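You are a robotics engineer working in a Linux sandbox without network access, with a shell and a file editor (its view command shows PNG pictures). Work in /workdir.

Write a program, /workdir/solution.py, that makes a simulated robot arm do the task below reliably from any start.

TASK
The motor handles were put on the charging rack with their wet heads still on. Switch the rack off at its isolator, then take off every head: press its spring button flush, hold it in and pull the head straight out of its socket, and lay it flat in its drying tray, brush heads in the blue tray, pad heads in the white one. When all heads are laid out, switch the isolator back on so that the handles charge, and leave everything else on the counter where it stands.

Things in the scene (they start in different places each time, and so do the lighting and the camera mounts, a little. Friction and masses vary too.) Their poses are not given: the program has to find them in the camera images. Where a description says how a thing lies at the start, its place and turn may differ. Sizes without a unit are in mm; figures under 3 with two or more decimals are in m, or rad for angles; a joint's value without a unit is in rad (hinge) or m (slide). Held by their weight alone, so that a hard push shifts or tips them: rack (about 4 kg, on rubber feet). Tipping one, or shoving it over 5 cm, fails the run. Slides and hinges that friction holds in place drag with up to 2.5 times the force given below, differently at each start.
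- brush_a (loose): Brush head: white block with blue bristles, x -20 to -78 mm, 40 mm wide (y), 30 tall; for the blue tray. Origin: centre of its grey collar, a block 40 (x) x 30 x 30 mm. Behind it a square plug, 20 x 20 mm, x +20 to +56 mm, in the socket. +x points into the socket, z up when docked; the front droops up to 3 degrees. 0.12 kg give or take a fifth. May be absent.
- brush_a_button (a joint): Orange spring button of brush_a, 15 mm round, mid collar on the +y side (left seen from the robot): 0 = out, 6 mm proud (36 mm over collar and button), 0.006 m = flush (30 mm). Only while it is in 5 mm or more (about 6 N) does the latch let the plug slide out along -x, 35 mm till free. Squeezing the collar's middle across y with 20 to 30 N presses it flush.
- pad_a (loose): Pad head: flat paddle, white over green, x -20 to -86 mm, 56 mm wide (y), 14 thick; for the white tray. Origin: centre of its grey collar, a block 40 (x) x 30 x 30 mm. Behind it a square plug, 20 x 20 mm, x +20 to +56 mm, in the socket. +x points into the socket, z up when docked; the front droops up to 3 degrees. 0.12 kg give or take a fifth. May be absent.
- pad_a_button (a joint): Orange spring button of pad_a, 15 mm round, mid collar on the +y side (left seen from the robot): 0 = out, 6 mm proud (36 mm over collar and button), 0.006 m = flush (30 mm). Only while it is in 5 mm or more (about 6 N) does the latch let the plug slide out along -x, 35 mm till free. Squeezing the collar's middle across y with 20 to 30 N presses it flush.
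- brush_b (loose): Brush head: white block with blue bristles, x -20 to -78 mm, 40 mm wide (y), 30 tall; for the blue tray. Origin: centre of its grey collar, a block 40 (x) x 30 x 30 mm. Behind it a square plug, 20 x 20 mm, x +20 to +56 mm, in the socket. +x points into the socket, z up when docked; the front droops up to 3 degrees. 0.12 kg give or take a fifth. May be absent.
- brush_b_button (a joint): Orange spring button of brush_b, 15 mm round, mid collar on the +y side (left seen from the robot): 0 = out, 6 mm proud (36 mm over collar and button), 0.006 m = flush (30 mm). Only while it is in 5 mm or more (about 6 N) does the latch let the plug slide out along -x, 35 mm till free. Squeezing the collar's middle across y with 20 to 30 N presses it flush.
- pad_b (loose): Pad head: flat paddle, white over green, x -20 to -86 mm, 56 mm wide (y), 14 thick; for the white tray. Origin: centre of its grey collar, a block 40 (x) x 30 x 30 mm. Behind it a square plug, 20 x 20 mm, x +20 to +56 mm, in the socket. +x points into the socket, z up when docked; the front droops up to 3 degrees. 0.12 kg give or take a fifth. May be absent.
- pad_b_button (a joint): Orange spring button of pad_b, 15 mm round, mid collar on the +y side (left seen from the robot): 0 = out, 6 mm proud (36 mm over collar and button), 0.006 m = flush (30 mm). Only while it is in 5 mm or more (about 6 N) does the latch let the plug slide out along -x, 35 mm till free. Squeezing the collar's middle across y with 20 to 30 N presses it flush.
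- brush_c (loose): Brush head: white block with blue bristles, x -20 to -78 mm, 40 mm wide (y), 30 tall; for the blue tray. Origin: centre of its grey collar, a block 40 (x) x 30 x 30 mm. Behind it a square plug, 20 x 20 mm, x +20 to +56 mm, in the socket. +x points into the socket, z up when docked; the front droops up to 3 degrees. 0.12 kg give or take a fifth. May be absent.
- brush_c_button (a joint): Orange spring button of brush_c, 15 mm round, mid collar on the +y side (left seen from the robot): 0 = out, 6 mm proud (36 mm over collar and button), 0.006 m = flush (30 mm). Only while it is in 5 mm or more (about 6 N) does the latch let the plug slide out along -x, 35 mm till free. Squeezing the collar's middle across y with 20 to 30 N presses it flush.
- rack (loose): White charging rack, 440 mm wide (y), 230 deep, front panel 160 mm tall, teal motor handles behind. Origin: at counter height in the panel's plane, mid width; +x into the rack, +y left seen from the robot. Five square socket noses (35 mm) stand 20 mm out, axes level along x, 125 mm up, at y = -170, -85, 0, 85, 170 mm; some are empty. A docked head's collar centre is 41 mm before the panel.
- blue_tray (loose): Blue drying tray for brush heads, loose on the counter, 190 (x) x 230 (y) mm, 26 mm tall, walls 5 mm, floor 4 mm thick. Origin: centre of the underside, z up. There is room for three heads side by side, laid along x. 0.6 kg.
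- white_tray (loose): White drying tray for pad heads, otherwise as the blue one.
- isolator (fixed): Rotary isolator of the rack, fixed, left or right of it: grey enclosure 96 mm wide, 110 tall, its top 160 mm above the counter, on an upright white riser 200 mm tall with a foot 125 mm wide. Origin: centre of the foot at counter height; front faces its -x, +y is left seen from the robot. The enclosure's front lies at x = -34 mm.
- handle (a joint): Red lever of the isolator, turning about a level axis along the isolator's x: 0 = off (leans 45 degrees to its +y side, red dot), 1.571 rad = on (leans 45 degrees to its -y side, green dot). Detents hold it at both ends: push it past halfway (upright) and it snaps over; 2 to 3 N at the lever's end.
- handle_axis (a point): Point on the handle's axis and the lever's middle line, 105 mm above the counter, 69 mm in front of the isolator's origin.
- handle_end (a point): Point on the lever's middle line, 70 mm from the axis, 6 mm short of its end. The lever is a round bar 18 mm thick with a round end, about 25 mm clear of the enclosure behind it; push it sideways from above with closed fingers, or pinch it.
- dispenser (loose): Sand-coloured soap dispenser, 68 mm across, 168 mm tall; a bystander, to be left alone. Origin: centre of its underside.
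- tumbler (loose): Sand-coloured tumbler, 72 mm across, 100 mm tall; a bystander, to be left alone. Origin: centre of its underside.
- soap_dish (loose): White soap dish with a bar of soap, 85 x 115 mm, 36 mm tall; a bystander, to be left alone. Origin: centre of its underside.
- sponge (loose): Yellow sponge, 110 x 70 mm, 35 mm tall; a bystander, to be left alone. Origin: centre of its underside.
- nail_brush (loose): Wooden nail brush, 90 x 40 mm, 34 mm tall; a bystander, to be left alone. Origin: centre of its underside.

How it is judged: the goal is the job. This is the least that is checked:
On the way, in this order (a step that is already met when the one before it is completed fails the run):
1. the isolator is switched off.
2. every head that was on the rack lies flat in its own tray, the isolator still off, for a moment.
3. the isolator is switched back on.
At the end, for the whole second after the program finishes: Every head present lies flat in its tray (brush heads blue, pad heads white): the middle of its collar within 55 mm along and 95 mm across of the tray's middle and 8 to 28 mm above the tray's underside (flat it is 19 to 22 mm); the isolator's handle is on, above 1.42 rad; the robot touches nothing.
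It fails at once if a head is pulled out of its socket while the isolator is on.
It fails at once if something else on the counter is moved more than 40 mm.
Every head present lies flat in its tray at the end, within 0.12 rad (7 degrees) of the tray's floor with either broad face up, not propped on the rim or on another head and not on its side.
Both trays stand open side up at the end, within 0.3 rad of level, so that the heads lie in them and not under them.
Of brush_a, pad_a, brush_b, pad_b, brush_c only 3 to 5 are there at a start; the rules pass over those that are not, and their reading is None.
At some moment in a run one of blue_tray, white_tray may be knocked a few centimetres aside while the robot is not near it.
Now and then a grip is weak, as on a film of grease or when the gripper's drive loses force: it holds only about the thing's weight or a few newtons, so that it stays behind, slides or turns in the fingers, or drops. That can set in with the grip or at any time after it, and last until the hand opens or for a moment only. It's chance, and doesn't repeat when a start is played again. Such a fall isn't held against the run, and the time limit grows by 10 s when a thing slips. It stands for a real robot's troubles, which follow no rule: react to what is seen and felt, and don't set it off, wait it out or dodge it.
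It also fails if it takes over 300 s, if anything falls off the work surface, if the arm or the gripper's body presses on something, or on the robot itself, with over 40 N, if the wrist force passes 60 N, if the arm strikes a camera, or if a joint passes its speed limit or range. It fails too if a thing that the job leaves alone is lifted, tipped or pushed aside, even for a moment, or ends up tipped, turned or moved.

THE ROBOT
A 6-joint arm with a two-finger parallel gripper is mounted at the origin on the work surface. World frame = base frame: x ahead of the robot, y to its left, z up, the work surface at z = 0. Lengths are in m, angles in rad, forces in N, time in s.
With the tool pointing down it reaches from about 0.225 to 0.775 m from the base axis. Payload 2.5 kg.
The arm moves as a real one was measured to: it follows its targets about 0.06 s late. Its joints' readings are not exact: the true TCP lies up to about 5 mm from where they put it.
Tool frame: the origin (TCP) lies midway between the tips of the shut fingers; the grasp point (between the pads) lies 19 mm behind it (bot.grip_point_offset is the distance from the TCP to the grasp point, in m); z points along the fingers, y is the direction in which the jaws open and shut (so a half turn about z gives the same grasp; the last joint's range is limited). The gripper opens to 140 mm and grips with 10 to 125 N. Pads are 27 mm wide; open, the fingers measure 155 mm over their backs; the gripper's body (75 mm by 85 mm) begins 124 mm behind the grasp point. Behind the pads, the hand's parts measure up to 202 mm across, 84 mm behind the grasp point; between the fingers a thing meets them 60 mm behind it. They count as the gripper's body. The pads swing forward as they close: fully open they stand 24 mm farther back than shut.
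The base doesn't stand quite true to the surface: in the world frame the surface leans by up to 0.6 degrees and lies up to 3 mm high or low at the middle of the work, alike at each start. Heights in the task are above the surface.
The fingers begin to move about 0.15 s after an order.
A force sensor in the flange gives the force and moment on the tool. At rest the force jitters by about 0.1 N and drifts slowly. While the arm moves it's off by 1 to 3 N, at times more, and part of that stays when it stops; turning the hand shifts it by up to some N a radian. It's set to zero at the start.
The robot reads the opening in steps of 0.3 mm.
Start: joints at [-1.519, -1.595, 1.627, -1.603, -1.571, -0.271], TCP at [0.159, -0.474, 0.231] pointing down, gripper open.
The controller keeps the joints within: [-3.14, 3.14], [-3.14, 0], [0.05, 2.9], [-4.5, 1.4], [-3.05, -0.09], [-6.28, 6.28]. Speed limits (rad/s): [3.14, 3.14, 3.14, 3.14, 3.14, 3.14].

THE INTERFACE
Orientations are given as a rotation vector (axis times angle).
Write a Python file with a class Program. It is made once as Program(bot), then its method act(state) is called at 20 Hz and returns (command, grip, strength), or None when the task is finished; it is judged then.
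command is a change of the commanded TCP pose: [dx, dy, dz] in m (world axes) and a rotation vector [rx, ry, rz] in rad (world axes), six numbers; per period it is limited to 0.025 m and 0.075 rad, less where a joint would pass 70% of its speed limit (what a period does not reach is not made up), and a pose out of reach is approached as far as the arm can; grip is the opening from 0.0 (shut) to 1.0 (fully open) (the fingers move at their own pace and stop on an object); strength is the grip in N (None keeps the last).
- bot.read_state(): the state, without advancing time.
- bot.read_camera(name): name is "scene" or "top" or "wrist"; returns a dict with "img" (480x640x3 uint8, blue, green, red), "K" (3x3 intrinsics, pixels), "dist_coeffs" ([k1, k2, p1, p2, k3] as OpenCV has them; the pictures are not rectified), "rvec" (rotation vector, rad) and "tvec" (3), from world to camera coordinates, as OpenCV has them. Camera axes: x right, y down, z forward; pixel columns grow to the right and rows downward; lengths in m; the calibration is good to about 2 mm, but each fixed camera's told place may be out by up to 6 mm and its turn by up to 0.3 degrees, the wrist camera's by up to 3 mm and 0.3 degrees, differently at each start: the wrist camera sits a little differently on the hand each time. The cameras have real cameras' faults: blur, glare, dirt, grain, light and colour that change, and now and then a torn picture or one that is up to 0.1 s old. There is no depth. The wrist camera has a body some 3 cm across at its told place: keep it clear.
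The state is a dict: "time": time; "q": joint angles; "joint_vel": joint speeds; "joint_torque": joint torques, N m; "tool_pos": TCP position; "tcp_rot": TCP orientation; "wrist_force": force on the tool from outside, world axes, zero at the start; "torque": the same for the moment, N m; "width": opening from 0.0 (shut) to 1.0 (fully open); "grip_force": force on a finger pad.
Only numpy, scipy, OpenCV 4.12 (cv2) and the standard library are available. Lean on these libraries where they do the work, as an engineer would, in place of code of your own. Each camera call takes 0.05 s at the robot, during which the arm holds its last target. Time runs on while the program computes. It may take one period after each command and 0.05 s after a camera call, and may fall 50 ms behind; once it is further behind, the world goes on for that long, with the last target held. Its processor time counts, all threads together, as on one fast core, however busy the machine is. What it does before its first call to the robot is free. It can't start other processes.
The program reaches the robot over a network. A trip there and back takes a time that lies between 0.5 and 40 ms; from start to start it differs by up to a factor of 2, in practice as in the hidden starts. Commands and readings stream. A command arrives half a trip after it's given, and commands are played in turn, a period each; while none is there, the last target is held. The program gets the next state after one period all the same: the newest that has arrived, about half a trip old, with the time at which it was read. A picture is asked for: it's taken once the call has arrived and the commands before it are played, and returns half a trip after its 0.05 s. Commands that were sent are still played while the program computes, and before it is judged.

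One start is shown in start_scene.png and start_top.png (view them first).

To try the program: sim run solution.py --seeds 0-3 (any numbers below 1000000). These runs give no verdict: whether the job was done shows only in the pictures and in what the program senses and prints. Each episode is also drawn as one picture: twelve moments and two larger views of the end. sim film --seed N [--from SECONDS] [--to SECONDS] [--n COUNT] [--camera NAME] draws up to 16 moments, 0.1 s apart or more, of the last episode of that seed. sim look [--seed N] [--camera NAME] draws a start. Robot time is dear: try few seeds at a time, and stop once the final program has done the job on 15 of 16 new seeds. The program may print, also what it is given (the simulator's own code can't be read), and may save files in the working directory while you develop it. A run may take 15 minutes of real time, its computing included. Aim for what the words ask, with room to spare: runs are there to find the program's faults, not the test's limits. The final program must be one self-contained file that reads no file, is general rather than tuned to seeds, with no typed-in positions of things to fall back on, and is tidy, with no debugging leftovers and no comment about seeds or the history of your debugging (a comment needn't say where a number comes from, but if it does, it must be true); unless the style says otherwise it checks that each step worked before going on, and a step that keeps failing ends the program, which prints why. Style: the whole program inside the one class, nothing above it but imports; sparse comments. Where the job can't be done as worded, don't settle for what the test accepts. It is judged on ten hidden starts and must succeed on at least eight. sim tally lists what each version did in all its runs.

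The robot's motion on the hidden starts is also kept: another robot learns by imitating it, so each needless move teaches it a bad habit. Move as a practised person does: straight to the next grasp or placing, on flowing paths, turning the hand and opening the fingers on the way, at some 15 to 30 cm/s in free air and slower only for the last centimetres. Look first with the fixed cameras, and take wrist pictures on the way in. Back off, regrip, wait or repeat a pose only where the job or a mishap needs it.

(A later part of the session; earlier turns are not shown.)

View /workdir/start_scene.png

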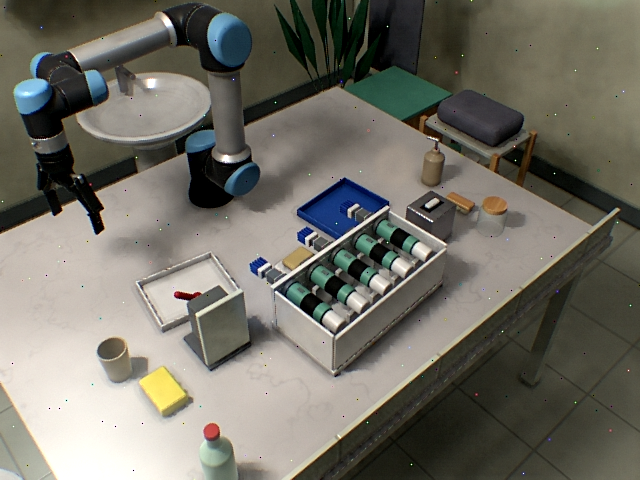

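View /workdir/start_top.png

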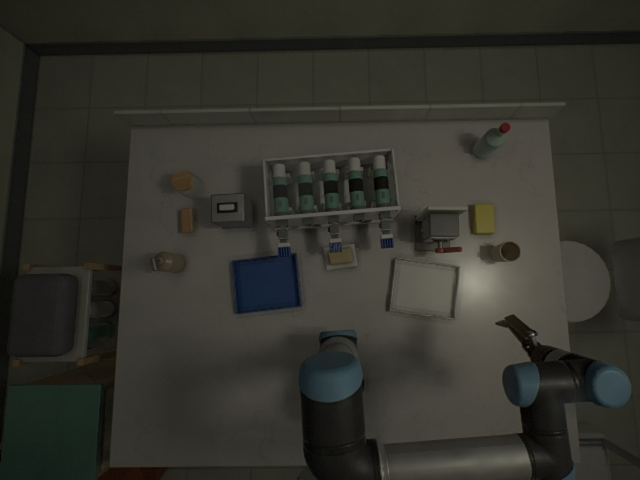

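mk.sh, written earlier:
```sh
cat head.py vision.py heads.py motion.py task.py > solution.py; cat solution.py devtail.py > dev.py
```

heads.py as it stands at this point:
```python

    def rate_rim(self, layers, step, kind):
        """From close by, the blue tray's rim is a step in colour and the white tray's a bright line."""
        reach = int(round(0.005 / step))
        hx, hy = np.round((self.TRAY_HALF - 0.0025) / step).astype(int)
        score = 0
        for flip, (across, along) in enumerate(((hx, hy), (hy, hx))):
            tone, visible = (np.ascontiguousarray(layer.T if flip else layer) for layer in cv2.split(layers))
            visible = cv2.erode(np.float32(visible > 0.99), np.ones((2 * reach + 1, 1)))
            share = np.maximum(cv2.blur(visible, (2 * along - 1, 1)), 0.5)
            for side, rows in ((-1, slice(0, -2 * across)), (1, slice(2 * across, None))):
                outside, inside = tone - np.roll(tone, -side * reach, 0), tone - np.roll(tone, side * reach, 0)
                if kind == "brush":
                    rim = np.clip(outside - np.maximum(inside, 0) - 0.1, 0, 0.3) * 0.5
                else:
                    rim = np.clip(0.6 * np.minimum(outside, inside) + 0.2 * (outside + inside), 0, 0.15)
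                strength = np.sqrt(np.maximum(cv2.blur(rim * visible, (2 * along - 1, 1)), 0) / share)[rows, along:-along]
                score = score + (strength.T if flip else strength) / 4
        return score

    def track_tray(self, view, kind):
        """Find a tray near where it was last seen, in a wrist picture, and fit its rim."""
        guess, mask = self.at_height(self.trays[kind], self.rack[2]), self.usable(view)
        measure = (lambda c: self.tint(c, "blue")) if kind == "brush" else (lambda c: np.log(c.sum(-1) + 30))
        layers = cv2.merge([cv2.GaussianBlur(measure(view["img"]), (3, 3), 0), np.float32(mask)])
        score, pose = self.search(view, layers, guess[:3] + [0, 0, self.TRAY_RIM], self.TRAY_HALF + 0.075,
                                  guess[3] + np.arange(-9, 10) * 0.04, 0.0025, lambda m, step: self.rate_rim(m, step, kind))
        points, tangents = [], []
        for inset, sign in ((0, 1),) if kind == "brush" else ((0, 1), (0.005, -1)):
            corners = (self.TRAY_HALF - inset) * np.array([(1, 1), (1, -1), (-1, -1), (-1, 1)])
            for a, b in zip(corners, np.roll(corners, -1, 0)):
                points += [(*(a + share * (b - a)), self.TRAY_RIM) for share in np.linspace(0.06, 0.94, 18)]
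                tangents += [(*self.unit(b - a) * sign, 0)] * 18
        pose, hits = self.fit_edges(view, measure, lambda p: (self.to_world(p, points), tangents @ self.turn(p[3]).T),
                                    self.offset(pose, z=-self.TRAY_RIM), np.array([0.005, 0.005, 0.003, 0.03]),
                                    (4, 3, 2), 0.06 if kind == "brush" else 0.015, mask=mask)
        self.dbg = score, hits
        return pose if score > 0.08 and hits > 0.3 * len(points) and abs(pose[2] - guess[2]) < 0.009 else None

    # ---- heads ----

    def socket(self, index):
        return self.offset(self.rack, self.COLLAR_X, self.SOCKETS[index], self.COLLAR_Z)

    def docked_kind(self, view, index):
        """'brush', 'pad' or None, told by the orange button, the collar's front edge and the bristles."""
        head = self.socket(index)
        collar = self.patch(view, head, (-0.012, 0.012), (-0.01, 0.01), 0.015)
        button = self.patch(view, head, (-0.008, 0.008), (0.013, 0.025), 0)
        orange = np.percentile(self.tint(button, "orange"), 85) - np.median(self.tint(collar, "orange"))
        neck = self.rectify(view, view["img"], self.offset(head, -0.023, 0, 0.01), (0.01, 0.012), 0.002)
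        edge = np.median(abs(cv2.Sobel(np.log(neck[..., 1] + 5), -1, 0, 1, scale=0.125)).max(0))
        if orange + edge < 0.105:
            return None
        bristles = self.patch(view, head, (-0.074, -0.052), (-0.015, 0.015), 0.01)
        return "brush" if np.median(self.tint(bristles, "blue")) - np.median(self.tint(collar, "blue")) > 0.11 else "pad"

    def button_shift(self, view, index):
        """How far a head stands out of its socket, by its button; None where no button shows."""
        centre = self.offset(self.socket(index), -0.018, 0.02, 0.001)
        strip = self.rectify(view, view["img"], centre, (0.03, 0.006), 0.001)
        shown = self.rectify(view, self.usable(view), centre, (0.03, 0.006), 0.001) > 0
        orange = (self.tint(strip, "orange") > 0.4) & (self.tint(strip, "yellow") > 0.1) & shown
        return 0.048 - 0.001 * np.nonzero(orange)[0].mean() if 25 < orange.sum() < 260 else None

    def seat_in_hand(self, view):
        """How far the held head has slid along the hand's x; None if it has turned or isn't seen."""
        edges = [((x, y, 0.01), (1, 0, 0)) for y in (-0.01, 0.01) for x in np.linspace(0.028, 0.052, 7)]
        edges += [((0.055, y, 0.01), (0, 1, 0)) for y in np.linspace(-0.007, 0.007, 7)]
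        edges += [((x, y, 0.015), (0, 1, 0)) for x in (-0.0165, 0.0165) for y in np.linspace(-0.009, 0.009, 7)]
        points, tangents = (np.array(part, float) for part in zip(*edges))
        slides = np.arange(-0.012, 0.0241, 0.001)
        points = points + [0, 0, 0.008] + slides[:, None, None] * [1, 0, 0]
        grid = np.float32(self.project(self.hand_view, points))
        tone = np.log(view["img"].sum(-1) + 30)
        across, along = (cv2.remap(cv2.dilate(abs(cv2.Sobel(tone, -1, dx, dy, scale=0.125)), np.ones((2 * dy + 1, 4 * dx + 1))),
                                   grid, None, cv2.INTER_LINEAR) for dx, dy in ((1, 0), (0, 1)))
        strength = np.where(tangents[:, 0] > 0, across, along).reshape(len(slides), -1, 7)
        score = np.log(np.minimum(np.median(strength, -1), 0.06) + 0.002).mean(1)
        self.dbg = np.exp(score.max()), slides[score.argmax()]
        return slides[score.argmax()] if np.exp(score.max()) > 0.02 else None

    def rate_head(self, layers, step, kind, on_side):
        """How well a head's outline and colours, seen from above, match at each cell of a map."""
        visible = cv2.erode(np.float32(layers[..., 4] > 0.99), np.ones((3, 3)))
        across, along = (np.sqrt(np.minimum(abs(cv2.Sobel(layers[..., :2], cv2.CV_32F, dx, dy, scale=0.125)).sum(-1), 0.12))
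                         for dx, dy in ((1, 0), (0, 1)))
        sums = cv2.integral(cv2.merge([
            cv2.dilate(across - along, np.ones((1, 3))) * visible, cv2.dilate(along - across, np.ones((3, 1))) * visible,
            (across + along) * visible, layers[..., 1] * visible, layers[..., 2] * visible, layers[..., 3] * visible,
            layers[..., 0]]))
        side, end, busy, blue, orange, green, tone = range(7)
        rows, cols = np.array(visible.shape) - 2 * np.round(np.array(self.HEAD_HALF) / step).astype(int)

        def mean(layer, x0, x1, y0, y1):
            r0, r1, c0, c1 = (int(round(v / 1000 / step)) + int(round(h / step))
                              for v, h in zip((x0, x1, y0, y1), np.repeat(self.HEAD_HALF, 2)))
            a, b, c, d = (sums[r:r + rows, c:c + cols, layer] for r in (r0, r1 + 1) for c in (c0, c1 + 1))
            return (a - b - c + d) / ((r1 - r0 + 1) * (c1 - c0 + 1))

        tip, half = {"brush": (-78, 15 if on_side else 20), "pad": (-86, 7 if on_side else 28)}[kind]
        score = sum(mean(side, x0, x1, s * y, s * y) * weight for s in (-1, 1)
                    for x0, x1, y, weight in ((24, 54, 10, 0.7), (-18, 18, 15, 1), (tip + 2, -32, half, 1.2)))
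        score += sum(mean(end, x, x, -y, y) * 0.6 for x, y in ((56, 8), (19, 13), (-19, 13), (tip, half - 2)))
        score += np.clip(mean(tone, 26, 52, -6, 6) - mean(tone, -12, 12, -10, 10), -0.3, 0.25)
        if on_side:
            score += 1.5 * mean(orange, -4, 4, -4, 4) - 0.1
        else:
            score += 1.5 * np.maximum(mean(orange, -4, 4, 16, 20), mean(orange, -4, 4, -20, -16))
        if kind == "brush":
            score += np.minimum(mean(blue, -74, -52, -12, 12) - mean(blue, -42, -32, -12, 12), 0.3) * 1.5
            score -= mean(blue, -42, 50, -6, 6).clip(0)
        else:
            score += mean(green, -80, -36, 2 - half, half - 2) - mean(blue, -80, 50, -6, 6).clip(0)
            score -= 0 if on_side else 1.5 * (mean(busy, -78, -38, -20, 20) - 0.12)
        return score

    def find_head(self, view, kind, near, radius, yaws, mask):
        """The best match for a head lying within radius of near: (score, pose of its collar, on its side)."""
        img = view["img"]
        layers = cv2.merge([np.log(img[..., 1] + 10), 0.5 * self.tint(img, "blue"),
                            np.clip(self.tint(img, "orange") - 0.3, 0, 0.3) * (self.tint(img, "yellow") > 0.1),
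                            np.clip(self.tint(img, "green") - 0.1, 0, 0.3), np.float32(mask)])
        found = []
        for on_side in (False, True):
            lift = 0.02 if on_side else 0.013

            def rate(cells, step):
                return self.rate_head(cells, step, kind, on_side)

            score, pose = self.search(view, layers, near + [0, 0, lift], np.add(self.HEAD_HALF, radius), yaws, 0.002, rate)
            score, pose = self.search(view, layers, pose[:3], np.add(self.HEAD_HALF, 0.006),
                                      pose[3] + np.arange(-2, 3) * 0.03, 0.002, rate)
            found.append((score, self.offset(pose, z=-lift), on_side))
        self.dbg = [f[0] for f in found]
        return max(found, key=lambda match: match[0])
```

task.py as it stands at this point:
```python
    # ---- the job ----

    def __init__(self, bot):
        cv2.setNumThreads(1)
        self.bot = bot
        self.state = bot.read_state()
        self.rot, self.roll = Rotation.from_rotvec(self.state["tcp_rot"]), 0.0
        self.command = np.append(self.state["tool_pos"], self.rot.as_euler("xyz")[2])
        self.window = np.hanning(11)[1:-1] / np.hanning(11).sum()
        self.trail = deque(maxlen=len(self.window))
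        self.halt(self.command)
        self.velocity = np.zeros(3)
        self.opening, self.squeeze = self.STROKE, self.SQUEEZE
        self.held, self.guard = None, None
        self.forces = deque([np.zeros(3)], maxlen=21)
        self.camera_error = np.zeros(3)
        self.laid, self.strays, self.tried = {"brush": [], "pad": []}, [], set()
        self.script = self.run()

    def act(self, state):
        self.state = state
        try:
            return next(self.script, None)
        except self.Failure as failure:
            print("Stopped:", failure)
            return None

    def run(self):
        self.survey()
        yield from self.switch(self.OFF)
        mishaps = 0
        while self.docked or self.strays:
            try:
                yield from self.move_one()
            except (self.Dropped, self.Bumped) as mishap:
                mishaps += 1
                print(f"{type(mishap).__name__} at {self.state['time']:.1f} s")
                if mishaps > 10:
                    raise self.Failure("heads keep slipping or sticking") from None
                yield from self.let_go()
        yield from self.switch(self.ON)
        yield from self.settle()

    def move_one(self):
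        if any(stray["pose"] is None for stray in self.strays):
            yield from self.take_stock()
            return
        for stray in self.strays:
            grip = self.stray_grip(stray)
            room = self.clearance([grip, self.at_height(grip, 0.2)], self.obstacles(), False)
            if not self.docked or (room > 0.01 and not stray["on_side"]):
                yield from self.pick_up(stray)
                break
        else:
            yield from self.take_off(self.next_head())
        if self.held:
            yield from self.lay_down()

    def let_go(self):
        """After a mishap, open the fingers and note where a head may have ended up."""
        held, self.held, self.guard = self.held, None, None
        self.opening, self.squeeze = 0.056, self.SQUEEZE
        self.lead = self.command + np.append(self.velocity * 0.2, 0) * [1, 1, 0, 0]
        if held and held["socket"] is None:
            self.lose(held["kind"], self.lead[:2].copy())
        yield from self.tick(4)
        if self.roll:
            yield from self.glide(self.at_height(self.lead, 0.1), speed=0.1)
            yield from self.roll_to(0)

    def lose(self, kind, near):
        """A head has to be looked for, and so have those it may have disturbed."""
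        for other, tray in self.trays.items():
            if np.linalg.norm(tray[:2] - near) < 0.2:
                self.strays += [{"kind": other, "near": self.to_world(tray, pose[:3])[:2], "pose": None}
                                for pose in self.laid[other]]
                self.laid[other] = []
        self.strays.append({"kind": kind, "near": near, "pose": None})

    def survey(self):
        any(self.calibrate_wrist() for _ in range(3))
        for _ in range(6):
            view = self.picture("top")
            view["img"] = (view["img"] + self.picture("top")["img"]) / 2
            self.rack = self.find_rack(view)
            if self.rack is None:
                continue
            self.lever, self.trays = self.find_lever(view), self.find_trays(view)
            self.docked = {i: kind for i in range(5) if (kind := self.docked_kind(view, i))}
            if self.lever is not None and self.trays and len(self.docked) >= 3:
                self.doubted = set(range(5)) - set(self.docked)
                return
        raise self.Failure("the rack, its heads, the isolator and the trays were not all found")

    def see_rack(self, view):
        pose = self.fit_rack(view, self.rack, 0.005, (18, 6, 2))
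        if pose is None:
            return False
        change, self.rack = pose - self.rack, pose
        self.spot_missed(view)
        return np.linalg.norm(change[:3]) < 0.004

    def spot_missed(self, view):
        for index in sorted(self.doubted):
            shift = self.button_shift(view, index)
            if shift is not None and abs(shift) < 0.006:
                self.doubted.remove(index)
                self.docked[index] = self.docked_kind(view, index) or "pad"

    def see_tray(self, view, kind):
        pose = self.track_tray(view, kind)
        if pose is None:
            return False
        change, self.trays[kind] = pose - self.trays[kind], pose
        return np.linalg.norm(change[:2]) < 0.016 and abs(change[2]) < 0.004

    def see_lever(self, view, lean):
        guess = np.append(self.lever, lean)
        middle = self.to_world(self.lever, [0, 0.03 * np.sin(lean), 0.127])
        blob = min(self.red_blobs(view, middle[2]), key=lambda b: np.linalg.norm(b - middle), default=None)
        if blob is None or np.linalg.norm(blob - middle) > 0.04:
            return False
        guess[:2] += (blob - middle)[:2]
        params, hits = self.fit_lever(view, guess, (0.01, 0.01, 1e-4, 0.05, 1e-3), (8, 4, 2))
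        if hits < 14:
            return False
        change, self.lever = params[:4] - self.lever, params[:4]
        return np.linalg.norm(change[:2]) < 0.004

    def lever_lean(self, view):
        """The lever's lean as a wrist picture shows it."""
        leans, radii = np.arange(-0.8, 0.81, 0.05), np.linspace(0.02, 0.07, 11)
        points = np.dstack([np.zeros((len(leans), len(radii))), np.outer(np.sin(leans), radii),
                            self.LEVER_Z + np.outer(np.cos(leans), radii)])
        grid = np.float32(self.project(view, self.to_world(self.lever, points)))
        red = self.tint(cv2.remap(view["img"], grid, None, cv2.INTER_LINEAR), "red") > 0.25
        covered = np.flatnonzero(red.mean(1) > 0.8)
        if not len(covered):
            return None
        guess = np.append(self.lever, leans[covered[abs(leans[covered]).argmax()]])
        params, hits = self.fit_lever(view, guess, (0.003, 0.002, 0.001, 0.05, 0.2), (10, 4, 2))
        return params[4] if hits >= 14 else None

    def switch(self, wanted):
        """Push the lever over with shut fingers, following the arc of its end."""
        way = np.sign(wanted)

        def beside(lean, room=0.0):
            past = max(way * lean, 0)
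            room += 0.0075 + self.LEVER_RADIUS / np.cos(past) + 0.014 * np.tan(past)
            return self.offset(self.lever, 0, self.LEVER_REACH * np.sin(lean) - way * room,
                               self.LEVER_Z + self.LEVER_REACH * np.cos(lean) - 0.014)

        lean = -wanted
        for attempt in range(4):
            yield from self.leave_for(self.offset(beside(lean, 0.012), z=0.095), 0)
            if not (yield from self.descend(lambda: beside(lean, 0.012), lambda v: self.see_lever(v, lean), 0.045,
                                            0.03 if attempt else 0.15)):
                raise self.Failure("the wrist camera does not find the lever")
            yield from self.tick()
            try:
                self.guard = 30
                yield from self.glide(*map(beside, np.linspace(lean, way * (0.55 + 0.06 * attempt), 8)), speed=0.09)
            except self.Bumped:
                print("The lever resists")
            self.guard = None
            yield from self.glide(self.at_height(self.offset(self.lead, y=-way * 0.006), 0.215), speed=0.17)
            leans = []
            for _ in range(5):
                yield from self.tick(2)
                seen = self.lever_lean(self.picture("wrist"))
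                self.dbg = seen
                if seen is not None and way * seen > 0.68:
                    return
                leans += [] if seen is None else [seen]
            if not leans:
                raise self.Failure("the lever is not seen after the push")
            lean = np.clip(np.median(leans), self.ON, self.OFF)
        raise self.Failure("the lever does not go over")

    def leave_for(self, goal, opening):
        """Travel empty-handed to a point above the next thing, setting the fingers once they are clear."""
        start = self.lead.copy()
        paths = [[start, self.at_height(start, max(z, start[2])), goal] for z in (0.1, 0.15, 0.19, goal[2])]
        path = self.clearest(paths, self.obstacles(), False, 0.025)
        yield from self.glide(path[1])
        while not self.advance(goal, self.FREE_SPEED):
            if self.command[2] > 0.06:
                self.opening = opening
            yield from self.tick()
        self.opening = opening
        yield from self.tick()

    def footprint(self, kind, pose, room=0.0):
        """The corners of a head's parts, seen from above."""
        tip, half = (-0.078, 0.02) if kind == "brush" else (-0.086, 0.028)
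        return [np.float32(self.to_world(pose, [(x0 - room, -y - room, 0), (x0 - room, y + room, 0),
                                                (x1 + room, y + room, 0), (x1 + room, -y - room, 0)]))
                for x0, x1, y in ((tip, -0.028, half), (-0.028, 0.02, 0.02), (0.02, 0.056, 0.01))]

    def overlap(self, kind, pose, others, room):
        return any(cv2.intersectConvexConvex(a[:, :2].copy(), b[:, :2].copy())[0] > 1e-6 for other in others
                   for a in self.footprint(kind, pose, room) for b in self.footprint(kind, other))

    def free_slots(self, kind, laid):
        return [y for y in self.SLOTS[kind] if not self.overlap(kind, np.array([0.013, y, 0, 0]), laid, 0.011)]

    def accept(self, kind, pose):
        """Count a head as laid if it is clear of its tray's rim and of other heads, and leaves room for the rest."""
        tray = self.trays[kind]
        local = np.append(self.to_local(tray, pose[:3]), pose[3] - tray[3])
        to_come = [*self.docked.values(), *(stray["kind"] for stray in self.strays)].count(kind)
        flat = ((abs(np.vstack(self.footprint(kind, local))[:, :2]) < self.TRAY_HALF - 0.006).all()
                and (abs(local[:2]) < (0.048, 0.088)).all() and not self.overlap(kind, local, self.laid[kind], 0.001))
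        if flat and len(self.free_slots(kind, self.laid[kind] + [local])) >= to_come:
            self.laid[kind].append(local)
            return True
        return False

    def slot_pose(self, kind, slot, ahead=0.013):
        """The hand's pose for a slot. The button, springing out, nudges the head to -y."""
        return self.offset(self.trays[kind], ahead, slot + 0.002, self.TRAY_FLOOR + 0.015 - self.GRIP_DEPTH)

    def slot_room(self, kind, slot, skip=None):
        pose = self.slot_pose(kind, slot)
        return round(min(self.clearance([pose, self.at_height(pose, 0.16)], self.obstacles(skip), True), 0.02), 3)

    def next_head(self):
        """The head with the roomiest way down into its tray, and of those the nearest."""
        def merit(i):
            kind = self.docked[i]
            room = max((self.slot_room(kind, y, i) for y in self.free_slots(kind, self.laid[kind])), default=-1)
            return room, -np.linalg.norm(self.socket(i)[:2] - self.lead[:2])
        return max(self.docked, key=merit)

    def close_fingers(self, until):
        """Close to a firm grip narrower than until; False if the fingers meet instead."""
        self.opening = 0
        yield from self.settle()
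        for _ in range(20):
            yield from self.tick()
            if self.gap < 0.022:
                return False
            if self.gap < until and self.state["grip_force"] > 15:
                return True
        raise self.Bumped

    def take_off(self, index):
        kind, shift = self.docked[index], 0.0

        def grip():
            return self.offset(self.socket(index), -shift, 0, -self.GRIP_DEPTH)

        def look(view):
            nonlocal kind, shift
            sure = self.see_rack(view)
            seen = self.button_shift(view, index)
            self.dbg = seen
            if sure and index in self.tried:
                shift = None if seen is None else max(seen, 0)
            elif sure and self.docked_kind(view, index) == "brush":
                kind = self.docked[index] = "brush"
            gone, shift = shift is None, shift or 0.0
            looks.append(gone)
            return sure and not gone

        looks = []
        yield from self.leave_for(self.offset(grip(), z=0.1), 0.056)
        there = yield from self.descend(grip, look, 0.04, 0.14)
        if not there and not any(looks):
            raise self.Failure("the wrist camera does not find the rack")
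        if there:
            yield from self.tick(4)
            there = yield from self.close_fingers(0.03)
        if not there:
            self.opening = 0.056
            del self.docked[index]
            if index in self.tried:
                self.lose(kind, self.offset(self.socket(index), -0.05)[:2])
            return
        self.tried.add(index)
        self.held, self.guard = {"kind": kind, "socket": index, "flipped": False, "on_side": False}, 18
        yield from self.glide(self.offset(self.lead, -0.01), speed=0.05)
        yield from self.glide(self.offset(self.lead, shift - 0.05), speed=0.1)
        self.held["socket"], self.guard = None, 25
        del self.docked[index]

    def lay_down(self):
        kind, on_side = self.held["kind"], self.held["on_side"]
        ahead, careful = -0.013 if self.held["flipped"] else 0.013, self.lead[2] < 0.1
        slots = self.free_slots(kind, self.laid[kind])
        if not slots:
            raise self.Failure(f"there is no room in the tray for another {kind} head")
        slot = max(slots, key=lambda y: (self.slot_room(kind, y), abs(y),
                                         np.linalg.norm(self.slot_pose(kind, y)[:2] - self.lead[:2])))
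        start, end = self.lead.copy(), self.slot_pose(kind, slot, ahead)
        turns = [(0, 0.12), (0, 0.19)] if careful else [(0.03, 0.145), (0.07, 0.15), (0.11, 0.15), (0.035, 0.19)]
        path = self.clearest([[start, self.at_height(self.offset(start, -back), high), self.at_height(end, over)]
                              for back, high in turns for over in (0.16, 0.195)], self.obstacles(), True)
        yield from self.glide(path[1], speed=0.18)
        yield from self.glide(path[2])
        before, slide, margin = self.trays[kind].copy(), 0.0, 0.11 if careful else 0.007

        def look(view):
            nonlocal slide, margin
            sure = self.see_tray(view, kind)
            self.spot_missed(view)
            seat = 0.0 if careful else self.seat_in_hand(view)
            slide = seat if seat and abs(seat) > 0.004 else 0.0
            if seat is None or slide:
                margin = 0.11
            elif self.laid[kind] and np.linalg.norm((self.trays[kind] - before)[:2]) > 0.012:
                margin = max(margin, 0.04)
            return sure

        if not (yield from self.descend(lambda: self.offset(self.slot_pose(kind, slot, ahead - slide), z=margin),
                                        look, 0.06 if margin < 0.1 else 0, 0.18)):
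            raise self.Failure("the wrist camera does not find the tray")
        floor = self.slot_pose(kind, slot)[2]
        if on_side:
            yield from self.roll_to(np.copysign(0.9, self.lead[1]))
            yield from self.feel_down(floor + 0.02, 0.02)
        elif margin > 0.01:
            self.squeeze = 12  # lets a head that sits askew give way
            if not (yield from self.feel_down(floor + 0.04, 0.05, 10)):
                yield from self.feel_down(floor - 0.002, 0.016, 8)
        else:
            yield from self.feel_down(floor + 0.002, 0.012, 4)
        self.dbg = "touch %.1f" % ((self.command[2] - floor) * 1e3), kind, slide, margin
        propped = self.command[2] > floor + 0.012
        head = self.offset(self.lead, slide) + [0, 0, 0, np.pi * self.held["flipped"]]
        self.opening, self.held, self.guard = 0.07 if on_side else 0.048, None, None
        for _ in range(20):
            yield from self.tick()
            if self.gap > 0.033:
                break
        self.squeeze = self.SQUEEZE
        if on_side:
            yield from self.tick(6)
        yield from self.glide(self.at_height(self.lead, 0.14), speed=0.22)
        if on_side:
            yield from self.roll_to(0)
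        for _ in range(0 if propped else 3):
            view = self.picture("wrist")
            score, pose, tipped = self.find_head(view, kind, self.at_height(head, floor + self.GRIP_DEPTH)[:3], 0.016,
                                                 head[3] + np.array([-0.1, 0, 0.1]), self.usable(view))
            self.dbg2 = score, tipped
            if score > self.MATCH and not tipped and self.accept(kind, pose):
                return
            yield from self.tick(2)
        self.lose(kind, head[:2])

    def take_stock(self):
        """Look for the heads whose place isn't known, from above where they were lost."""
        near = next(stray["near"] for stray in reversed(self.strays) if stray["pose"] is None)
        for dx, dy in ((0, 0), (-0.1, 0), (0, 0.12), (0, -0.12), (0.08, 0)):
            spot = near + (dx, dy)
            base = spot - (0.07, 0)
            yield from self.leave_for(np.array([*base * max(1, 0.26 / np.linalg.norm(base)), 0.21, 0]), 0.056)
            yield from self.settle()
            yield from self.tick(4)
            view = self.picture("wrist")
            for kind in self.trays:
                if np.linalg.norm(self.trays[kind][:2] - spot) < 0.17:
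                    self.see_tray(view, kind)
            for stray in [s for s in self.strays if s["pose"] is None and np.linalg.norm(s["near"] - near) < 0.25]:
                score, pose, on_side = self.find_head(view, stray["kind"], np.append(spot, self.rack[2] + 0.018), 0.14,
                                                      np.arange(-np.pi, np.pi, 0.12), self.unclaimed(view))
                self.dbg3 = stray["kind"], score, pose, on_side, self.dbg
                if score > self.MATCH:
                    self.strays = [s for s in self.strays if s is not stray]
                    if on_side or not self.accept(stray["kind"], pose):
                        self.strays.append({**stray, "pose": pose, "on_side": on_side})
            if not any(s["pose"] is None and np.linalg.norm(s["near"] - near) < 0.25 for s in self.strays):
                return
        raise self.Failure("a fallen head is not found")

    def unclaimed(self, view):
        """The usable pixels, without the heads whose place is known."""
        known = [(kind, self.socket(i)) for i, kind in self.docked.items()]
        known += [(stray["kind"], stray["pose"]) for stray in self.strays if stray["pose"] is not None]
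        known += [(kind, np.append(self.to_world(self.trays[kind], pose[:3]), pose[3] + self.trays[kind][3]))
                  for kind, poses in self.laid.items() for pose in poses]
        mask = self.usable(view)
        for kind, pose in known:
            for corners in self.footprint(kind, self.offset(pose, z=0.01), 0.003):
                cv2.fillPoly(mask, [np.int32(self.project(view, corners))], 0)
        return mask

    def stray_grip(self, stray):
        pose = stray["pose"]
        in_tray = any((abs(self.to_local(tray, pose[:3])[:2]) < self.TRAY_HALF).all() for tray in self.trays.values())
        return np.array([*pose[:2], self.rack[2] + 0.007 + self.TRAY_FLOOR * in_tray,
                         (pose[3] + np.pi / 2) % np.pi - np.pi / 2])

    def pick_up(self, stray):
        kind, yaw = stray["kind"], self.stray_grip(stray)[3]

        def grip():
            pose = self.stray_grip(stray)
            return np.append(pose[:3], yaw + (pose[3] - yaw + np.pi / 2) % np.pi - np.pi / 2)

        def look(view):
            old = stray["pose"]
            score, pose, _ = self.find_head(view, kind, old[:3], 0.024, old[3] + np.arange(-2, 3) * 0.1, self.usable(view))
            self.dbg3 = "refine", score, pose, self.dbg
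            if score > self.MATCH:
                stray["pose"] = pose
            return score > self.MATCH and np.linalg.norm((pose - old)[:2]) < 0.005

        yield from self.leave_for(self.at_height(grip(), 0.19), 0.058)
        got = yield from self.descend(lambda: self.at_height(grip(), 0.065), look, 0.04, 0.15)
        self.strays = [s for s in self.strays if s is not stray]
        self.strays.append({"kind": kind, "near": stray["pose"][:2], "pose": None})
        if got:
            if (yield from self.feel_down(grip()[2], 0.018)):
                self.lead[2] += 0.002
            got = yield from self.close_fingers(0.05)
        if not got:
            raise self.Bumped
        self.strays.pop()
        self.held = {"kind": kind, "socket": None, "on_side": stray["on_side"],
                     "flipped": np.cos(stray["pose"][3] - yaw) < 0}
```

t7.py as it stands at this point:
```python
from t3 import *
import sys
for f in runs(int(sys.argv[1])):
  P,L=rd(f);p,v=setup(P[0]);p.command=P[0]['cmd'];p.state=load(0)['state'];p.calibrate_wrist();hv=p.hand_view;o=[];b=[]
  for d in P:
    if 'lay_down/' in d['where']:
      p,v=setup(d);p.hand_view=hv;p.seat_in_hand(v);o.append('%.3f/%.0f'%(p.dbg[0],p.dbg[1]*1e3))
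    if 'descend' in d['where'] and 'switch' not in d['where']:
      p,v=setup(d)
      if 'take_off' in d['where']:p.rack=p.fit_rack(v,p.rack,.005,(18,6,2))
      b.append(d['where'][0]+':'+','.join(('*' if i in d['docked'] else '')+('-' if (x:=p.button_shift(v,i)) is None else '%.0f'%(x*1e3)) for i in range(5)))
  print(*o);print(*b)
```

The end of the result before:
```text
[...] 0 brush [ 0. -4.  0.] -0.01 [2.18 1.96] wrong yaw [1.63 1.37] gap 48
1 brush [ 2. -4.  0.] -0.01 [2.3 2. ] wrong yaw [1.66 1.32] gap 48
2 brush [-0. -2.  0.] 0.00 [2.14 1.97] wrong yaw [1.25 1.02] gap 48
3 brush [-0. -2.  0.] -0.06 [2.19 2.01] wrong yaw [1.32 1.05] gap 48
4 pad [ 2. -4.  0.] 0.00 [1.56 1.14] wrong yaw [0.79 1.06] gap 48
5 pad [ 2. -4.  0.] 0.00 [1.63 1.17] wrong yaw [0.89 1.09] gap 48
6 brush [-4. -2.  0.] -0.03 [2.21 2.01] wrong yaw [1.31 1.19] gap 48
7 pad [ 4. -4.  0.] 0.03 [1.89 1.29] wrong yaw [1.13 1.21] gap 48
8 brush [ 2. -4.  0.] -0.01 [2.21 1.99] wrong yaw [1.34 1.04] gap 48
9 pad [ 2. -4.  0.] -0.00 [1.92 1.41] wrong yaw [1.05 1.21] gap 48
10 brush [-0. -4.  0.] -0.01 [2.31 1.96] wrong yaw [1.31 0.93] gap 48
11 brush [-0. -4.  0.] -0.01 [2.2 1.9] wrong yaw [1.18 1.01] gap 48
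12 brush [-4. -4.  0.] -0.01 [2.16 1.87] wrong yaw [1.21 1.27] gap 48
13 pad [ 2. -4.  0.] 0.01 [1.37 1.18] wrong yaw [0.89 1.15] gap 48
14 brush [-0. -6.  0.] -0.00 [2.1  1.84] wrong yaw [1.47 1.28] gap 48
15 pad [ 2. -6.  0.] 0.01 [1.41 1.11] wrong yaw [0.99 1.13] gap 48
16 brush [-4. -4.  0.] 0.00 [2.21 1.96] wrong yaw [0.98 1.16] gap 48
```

```bash
cd /workdir; python3 - <<'E'
s=open('heads.py').read()
s=s.replace("def button_shift(self, view, index):","def button_shift(self, view, index, least):")
s=s.replace('''        orange = (self.tint(strip, "orange") > 0.4) & (self.tint(strip, "yellow") > 0.1) & shown
''','''        orange = self.tint(strip, "orange") * (self.tint(strip, "yellow") > 0.2 * self.tint(strip, "orange")) * shown
        orange = orange - np.median(orange) > max(least, 0.5 * orange.max())
''')
open('heads.py','w').write(s)
s=open('task.py').read()
s=s.replace("shift = self.button_shift(view, index)","shift = self.button_shift(view, index, 0.35)").replace("seen = self.button_shift(view, index)","seen = self.button_shift(view, index, 0.1)").replace("abs(seat) > 0.004","abs(seat) > 0.005")
open('task.py','w').write(s)
E
sed -i 's/button_shift(v,i)/button_shift(v,i,.1)/' t7.py; python3 t7.py 4 | grep -o 't:[^ ]*' | tr '\n' ' '; sh mk.sh; time sim run devdrop.py --seeds 5-8
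```

```text
t:*2,*-,*-,*-,*- t:*1,*-,*-,*-,*- t:-,*0,*0,*-0,*0 t:-,*0,*0,*-0,*-0 t:-,*0,*-0,*0,- t:*0,*-0,*-1,*-1,*-1 t:*0,*-0,*-1,*-1,*-1 t:*0,*0,*0,*-0,- t:*1,*1,*0,-,- t:*1,*2,-,-,- t:-,*1,-,-,- t:*0,*-0,*-0,*-1,*-1 t:*-0,*-0,*-1,*-1,*-1 t:*0,*1,*-,*-,- t:-,*0,*-0,*-0,- t:-,*1,*2,-,- t:-,-,*-0,-,- t:*1,*-,*-,*-,*- t:*1,*-,*-,*-,*- t:-,*1,*0,*0,*0 t:-,*0,*-0,*0,*0 t:-,*2,*-,*-,- t:-,*2,*-,*-,- t:-,-,*1,*1,- t:-,-,*1,-,- seed 5: ran (92.74 s, 3.2 s of it while the program computed)
  peaks (forces smoothed over 0.04 s; joint_speed as a share of its limit): {'wrist_N': 36.71, 'joint_speed': 0.47}
  printed:
      4.0 switch 0.827
      5.2 look 0.001
      5.4 look 0.001
      forced drop 7.7833 [ 0.4573 -0.1759  0.1805]
    Dropped at 8.3 s
      9.4 take_stock brush 0.937 [ 0.4477 -0.019   0.0176  1.2984] True 0.892 0.937
      11.1 take_stock brush 1.129 [ 0.3538 -0.1481  0.0176  2.3784] False 1.129 1.062
      12.9 look refine 1.102 [ 0.3509 -0.1357  0.0176  2.4784] 1.102 0.989
      13.1 look refine 1.069 [ 0.3406 -0.1481  0.0176  2.5784] 1.069 0.919
      13.3 look refine 1.100 [ 0.3406 -0.1481  0.0176  2.5784] 1.100 0.948
      13.5 look refine 1.095 [ 0.3437 -0.1455  0.0176  2.6784] 1.095 0.967
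      13.7 look refine 1.113 [ 0.3466 -0.1424  0.0176  2.6084] 1.113 0.942
      13.8 look refine 1.064 [ 0.3466 -0.1424  0.0176  2.6084] 1.064 0.947
      14.0 look refine 1.095 [ 0.3456 -0.1442  0.0176  2.6084] 1.095 0.953
      14.2 look refine 1.102 [ 0.3456 -0.1442  0.0176  2.6084] 1.102 0.983
    Bumped at 18.3 s
      20.0 take_stock brush 2.443 [ 0.3691 -0.2108  0.0176 -2.3316] False 2.443 1.916
      21.7 look refine 2.324 [ 0.3677 -0.2123  0.0176 -2.3016] 2.324 1.851
      forced drop 26.9833 [ 0.3679 -0.2113  0.1677]
    Dropped at 27.5 s
      28.9 take_stock brush 2.130 [ 0.4349 -0.139   0.0176 -3.1116] False 2.130 1.640
      30.8 look 0.001
      forced drop 34.4 [0.4938 0.3041 0.1934]
    Dropped at 34.9 s
      36.0 take_stock brush 2.185 [ 0.5129  0.3062  0.0196 -0.3216] False 2.185 1.942
      37.7 look refine 2.464 [ 0.5123  0.3043  0.0196 -0.3216] 2.464 2.082
      47.5 lay_down touch 3.2 brush 0.000 0.110
      48.3 lay_down 2.542 False
      49.9 look -0.001
      54.1 seat_in_hand 0.042 0.003
      55.1 lay_down touch 6.1 pad 0.000 0.007
      55.9 lay_down 1.871 False
      57.5 look 0.001
      57.7 look 0.000
      61.6 seat_in_hand 0.062 -0.002
      62.7 lay_down touch 5.5 brush 0.000 0.007
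      63.5 lay_down 2.173 False
      65.8 look refine 2.608 [ 0.4369 -0.1389  0.0176 -3.0816] 2.608 2.138
      77.7 lay_down touch 4.0 brush 0.000 0.110
      78.5 lay_down 2.606 False
      80.1 look 0.001
      83.6 seat_in_hand 0.062 -0.001
      83.7 seat_in_hand 0.047 0.001
      87.0 lay_down touch 2.4 pad 0.000 0.040
      87.8 lay_down 1.871 False
      90.9 switch -0.806
    data/run_220635235.pkl 44 pics
seed 6: ran (51.78 s, 3.93 s of it while the program computed)
  peaks (forces smoothed over 0.04 s; joint_speed as a share of its limit): {'wrist_N': 32.85, 'joint_speed': 0.55}
  printed:
      4.3 switch 0.808
      5.5 look 0.001
      5.6 look None
      forced drop 7.7 [ 0.4732 -0.1311  0.1347]
    Dropped at 8.2 s
      9.4 take_stock brush 2.049 [ 0.4511 -0.0865  0.0208  0.3384] False 2.049 1.915
      11.2 look refine 1.999 [ 0.4511 -0.0865  0.0208  0.3684] 1.900 1.999
      forced drop 17.4083 [0.39   0.093  0.1919]
    Dropped at 17.9 s
      19.2 take_stock brush 2.315 [0.3858 0.1877 0.0208 0.9084] False 2.315 2.032
      21.1 look refine 2.227 [0.3858 0.1877 0.0208 0.9084] 2.227 1.857
      forced drop 25.975 [0.3069 0.3661 0.1543]
    Dropped at 26.5 s
      27.8 take_stock brush 2.150 [0.2946 0.4121 0.0208 0.3984] False 2.150 1.862
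      30.5 look 0.001
      33.6 seat_in_hand 0.052 -0.001
      34.5 lay_down touch 4.0 brush 0.000 0.007
      35.3 lay_down 1.975 False
      37.0 look 0.001
      40.6 seat_in_hand 0.049 -0.001
    Bumped at 41.6 s
      43.2 take_stock brush 2.200 [0.3611 0.2901 0.0225 0.4284] False 2.200 1.975
      43.2 take_stock brush 2.187 [0.2943 0.4126 0.0225 0.3984] False 2.187 1.975
      43.2 take_stock brush 1.882 [0.3346 0.3484 0.0225 0.4884] False 1.882 1.612
      50.0 switch -0.805
    data/run_220635155.pkl 24 pics
seed 7: stopped at 61.83 s: the force at the wrist passed 60 N (61.83 s, 2.83 s of it while the program computed)
  peaks (forces smoothed over 0.04 s; joint_speed as a share of its limit): {'wrist_N': 69.69, 'joint_speed': 0.43}
  printed:
      5.5 switch 0.814
      6.6 look -0.001
      6.8 look -0.001
      forced drop 8.3667 [0.5455 0.0733 0.1193]
    Dropped at 8.9 s
      10.0 take_stock brush 2.099 [ 0.5269  0.1145  0.0225 -0.0516] False 2.099 1.873
      11.7 look -0.000
      forced drop 14.9917 [ 0.4122 -0.2139  0.1921]
    Dropped at 15.5 s
      16.6 take_stock brush 2.010 [ 0.3749 -0.3467  0.0215 -0.0816] False 2.010 1.846
      18.1 look refine 2.179 [ 0.3788 -0.347   0.0215 -0.0516] 2.179 1.960
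      27.7 lay_down touch 5.6 brush 0.000 0.110
      28.6 lay_down 2.065 False
      30.4 look 0.000
      33.4 seat_in_hand 0.062 0.001
      34.5 lay_down touch 3.0 brush 0.000 0.007
      35.3 lay_down 1.956 False
      37.0 look -0.000
      forced drop 39.1417 [ 0.4868 -0.0914  0.1358]
    Dropped at 39.6 s
      40.8 take_stock pad 1.027 [ 0.5444  0.1837  0.02   -3.1716] True 0.867 1.027
      42.5 take_stock pad 1.035 [ 0.296   0.2403  0.02   -1.5816] True 0.888 1.035
      44.3 take_stock pad 1.109 [ 0.5446  0.2287  0.02   -1.6116] True 0.868 1.109
      46.0 look refine 2.309 [ 0.5289  0.1144  0.0225 -0.0516] 2.309 1.991
      57.7 lay_down touch 2.4 brush 0.000 0.110
      58.5 lay_down 2.307 False
      61.6 look refine 0.998 [ 0.5435  0.2126  0.02   -1.4816] 0.727 0.998
seed 8: stopped at 55.39 s: the force at the wrist passed 60 N (55.39 s, 2.09 s of it while the program computed)
  peaks (forces smoothed over 0.04 s; joint_speed as a share of its limit): {'wrist_N': 76.1, 'joint_speed': 0.46}
  printed:
      4.5 switch 0.821
      5.7 look 0.001
      forced drop 8.9083 [ 0.4064 -0.2873  0.1579]
      9.1 seat_in_hand 0.039 -0.012
    Dropped at 9.5 s
      10.8 take_stock brush 2.159 [ 0.3848 -0.3681  0.0181 -1.4616] True 1.766 2.159
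      13.7 look 0.001
      forced drop 17.45 [0.3426 0.3192 0.1576]
      17.9 seat_in_hand 0.036 -0.003
    Dropped at 18.0 s
      19.2 take_stock pad 2.474 [0.3609 0.3534 0.0189 1.2984] False 2.474 1.589
      21.4 look refine 2.494 [0.359  0.3539 0.0189 1.2984] 2.494 1.606
      forced drop 26.5583 [0.3531 0.3618 0.1233]
    Dropped at 27.1 s
      28.4 take_stock pad 2.450 [0.2879 0.4283 0.0189 1.2084] False 2.450 1.618
      30.4 look refine 2.033 [0.2879 0.4283 0.0189 1.2384] 2.033 1.458
      40.8 lay_down touch 1.6 pad 0.000 0.110
      41.6 lay_down 2.093 False
      43.4 look 0.000
      46.9 seat_in_hand 0.061 -0.001
      47.8 lay_down touch 4.0 pad 0.000 0.007
      48.6 lay_down 1.904 False
      50.8 look 0.001
      54.8 seat_in_hand 0.062 0.002
    Bumped at 55.4 s
seed 5 drawn, picture: /workdir/pics/film_29_5.png
seed 6 drawn, picture: /workdir/pics/film_29_6.png
seed 7 drawn, picture: /workdir/pics/film_29_7.png
seed 8 drawn, picture: /workdir/pics/film_29_8.png
4 run

real	2m35.523s
user	0m0.023s
sys	0m0.016s
```

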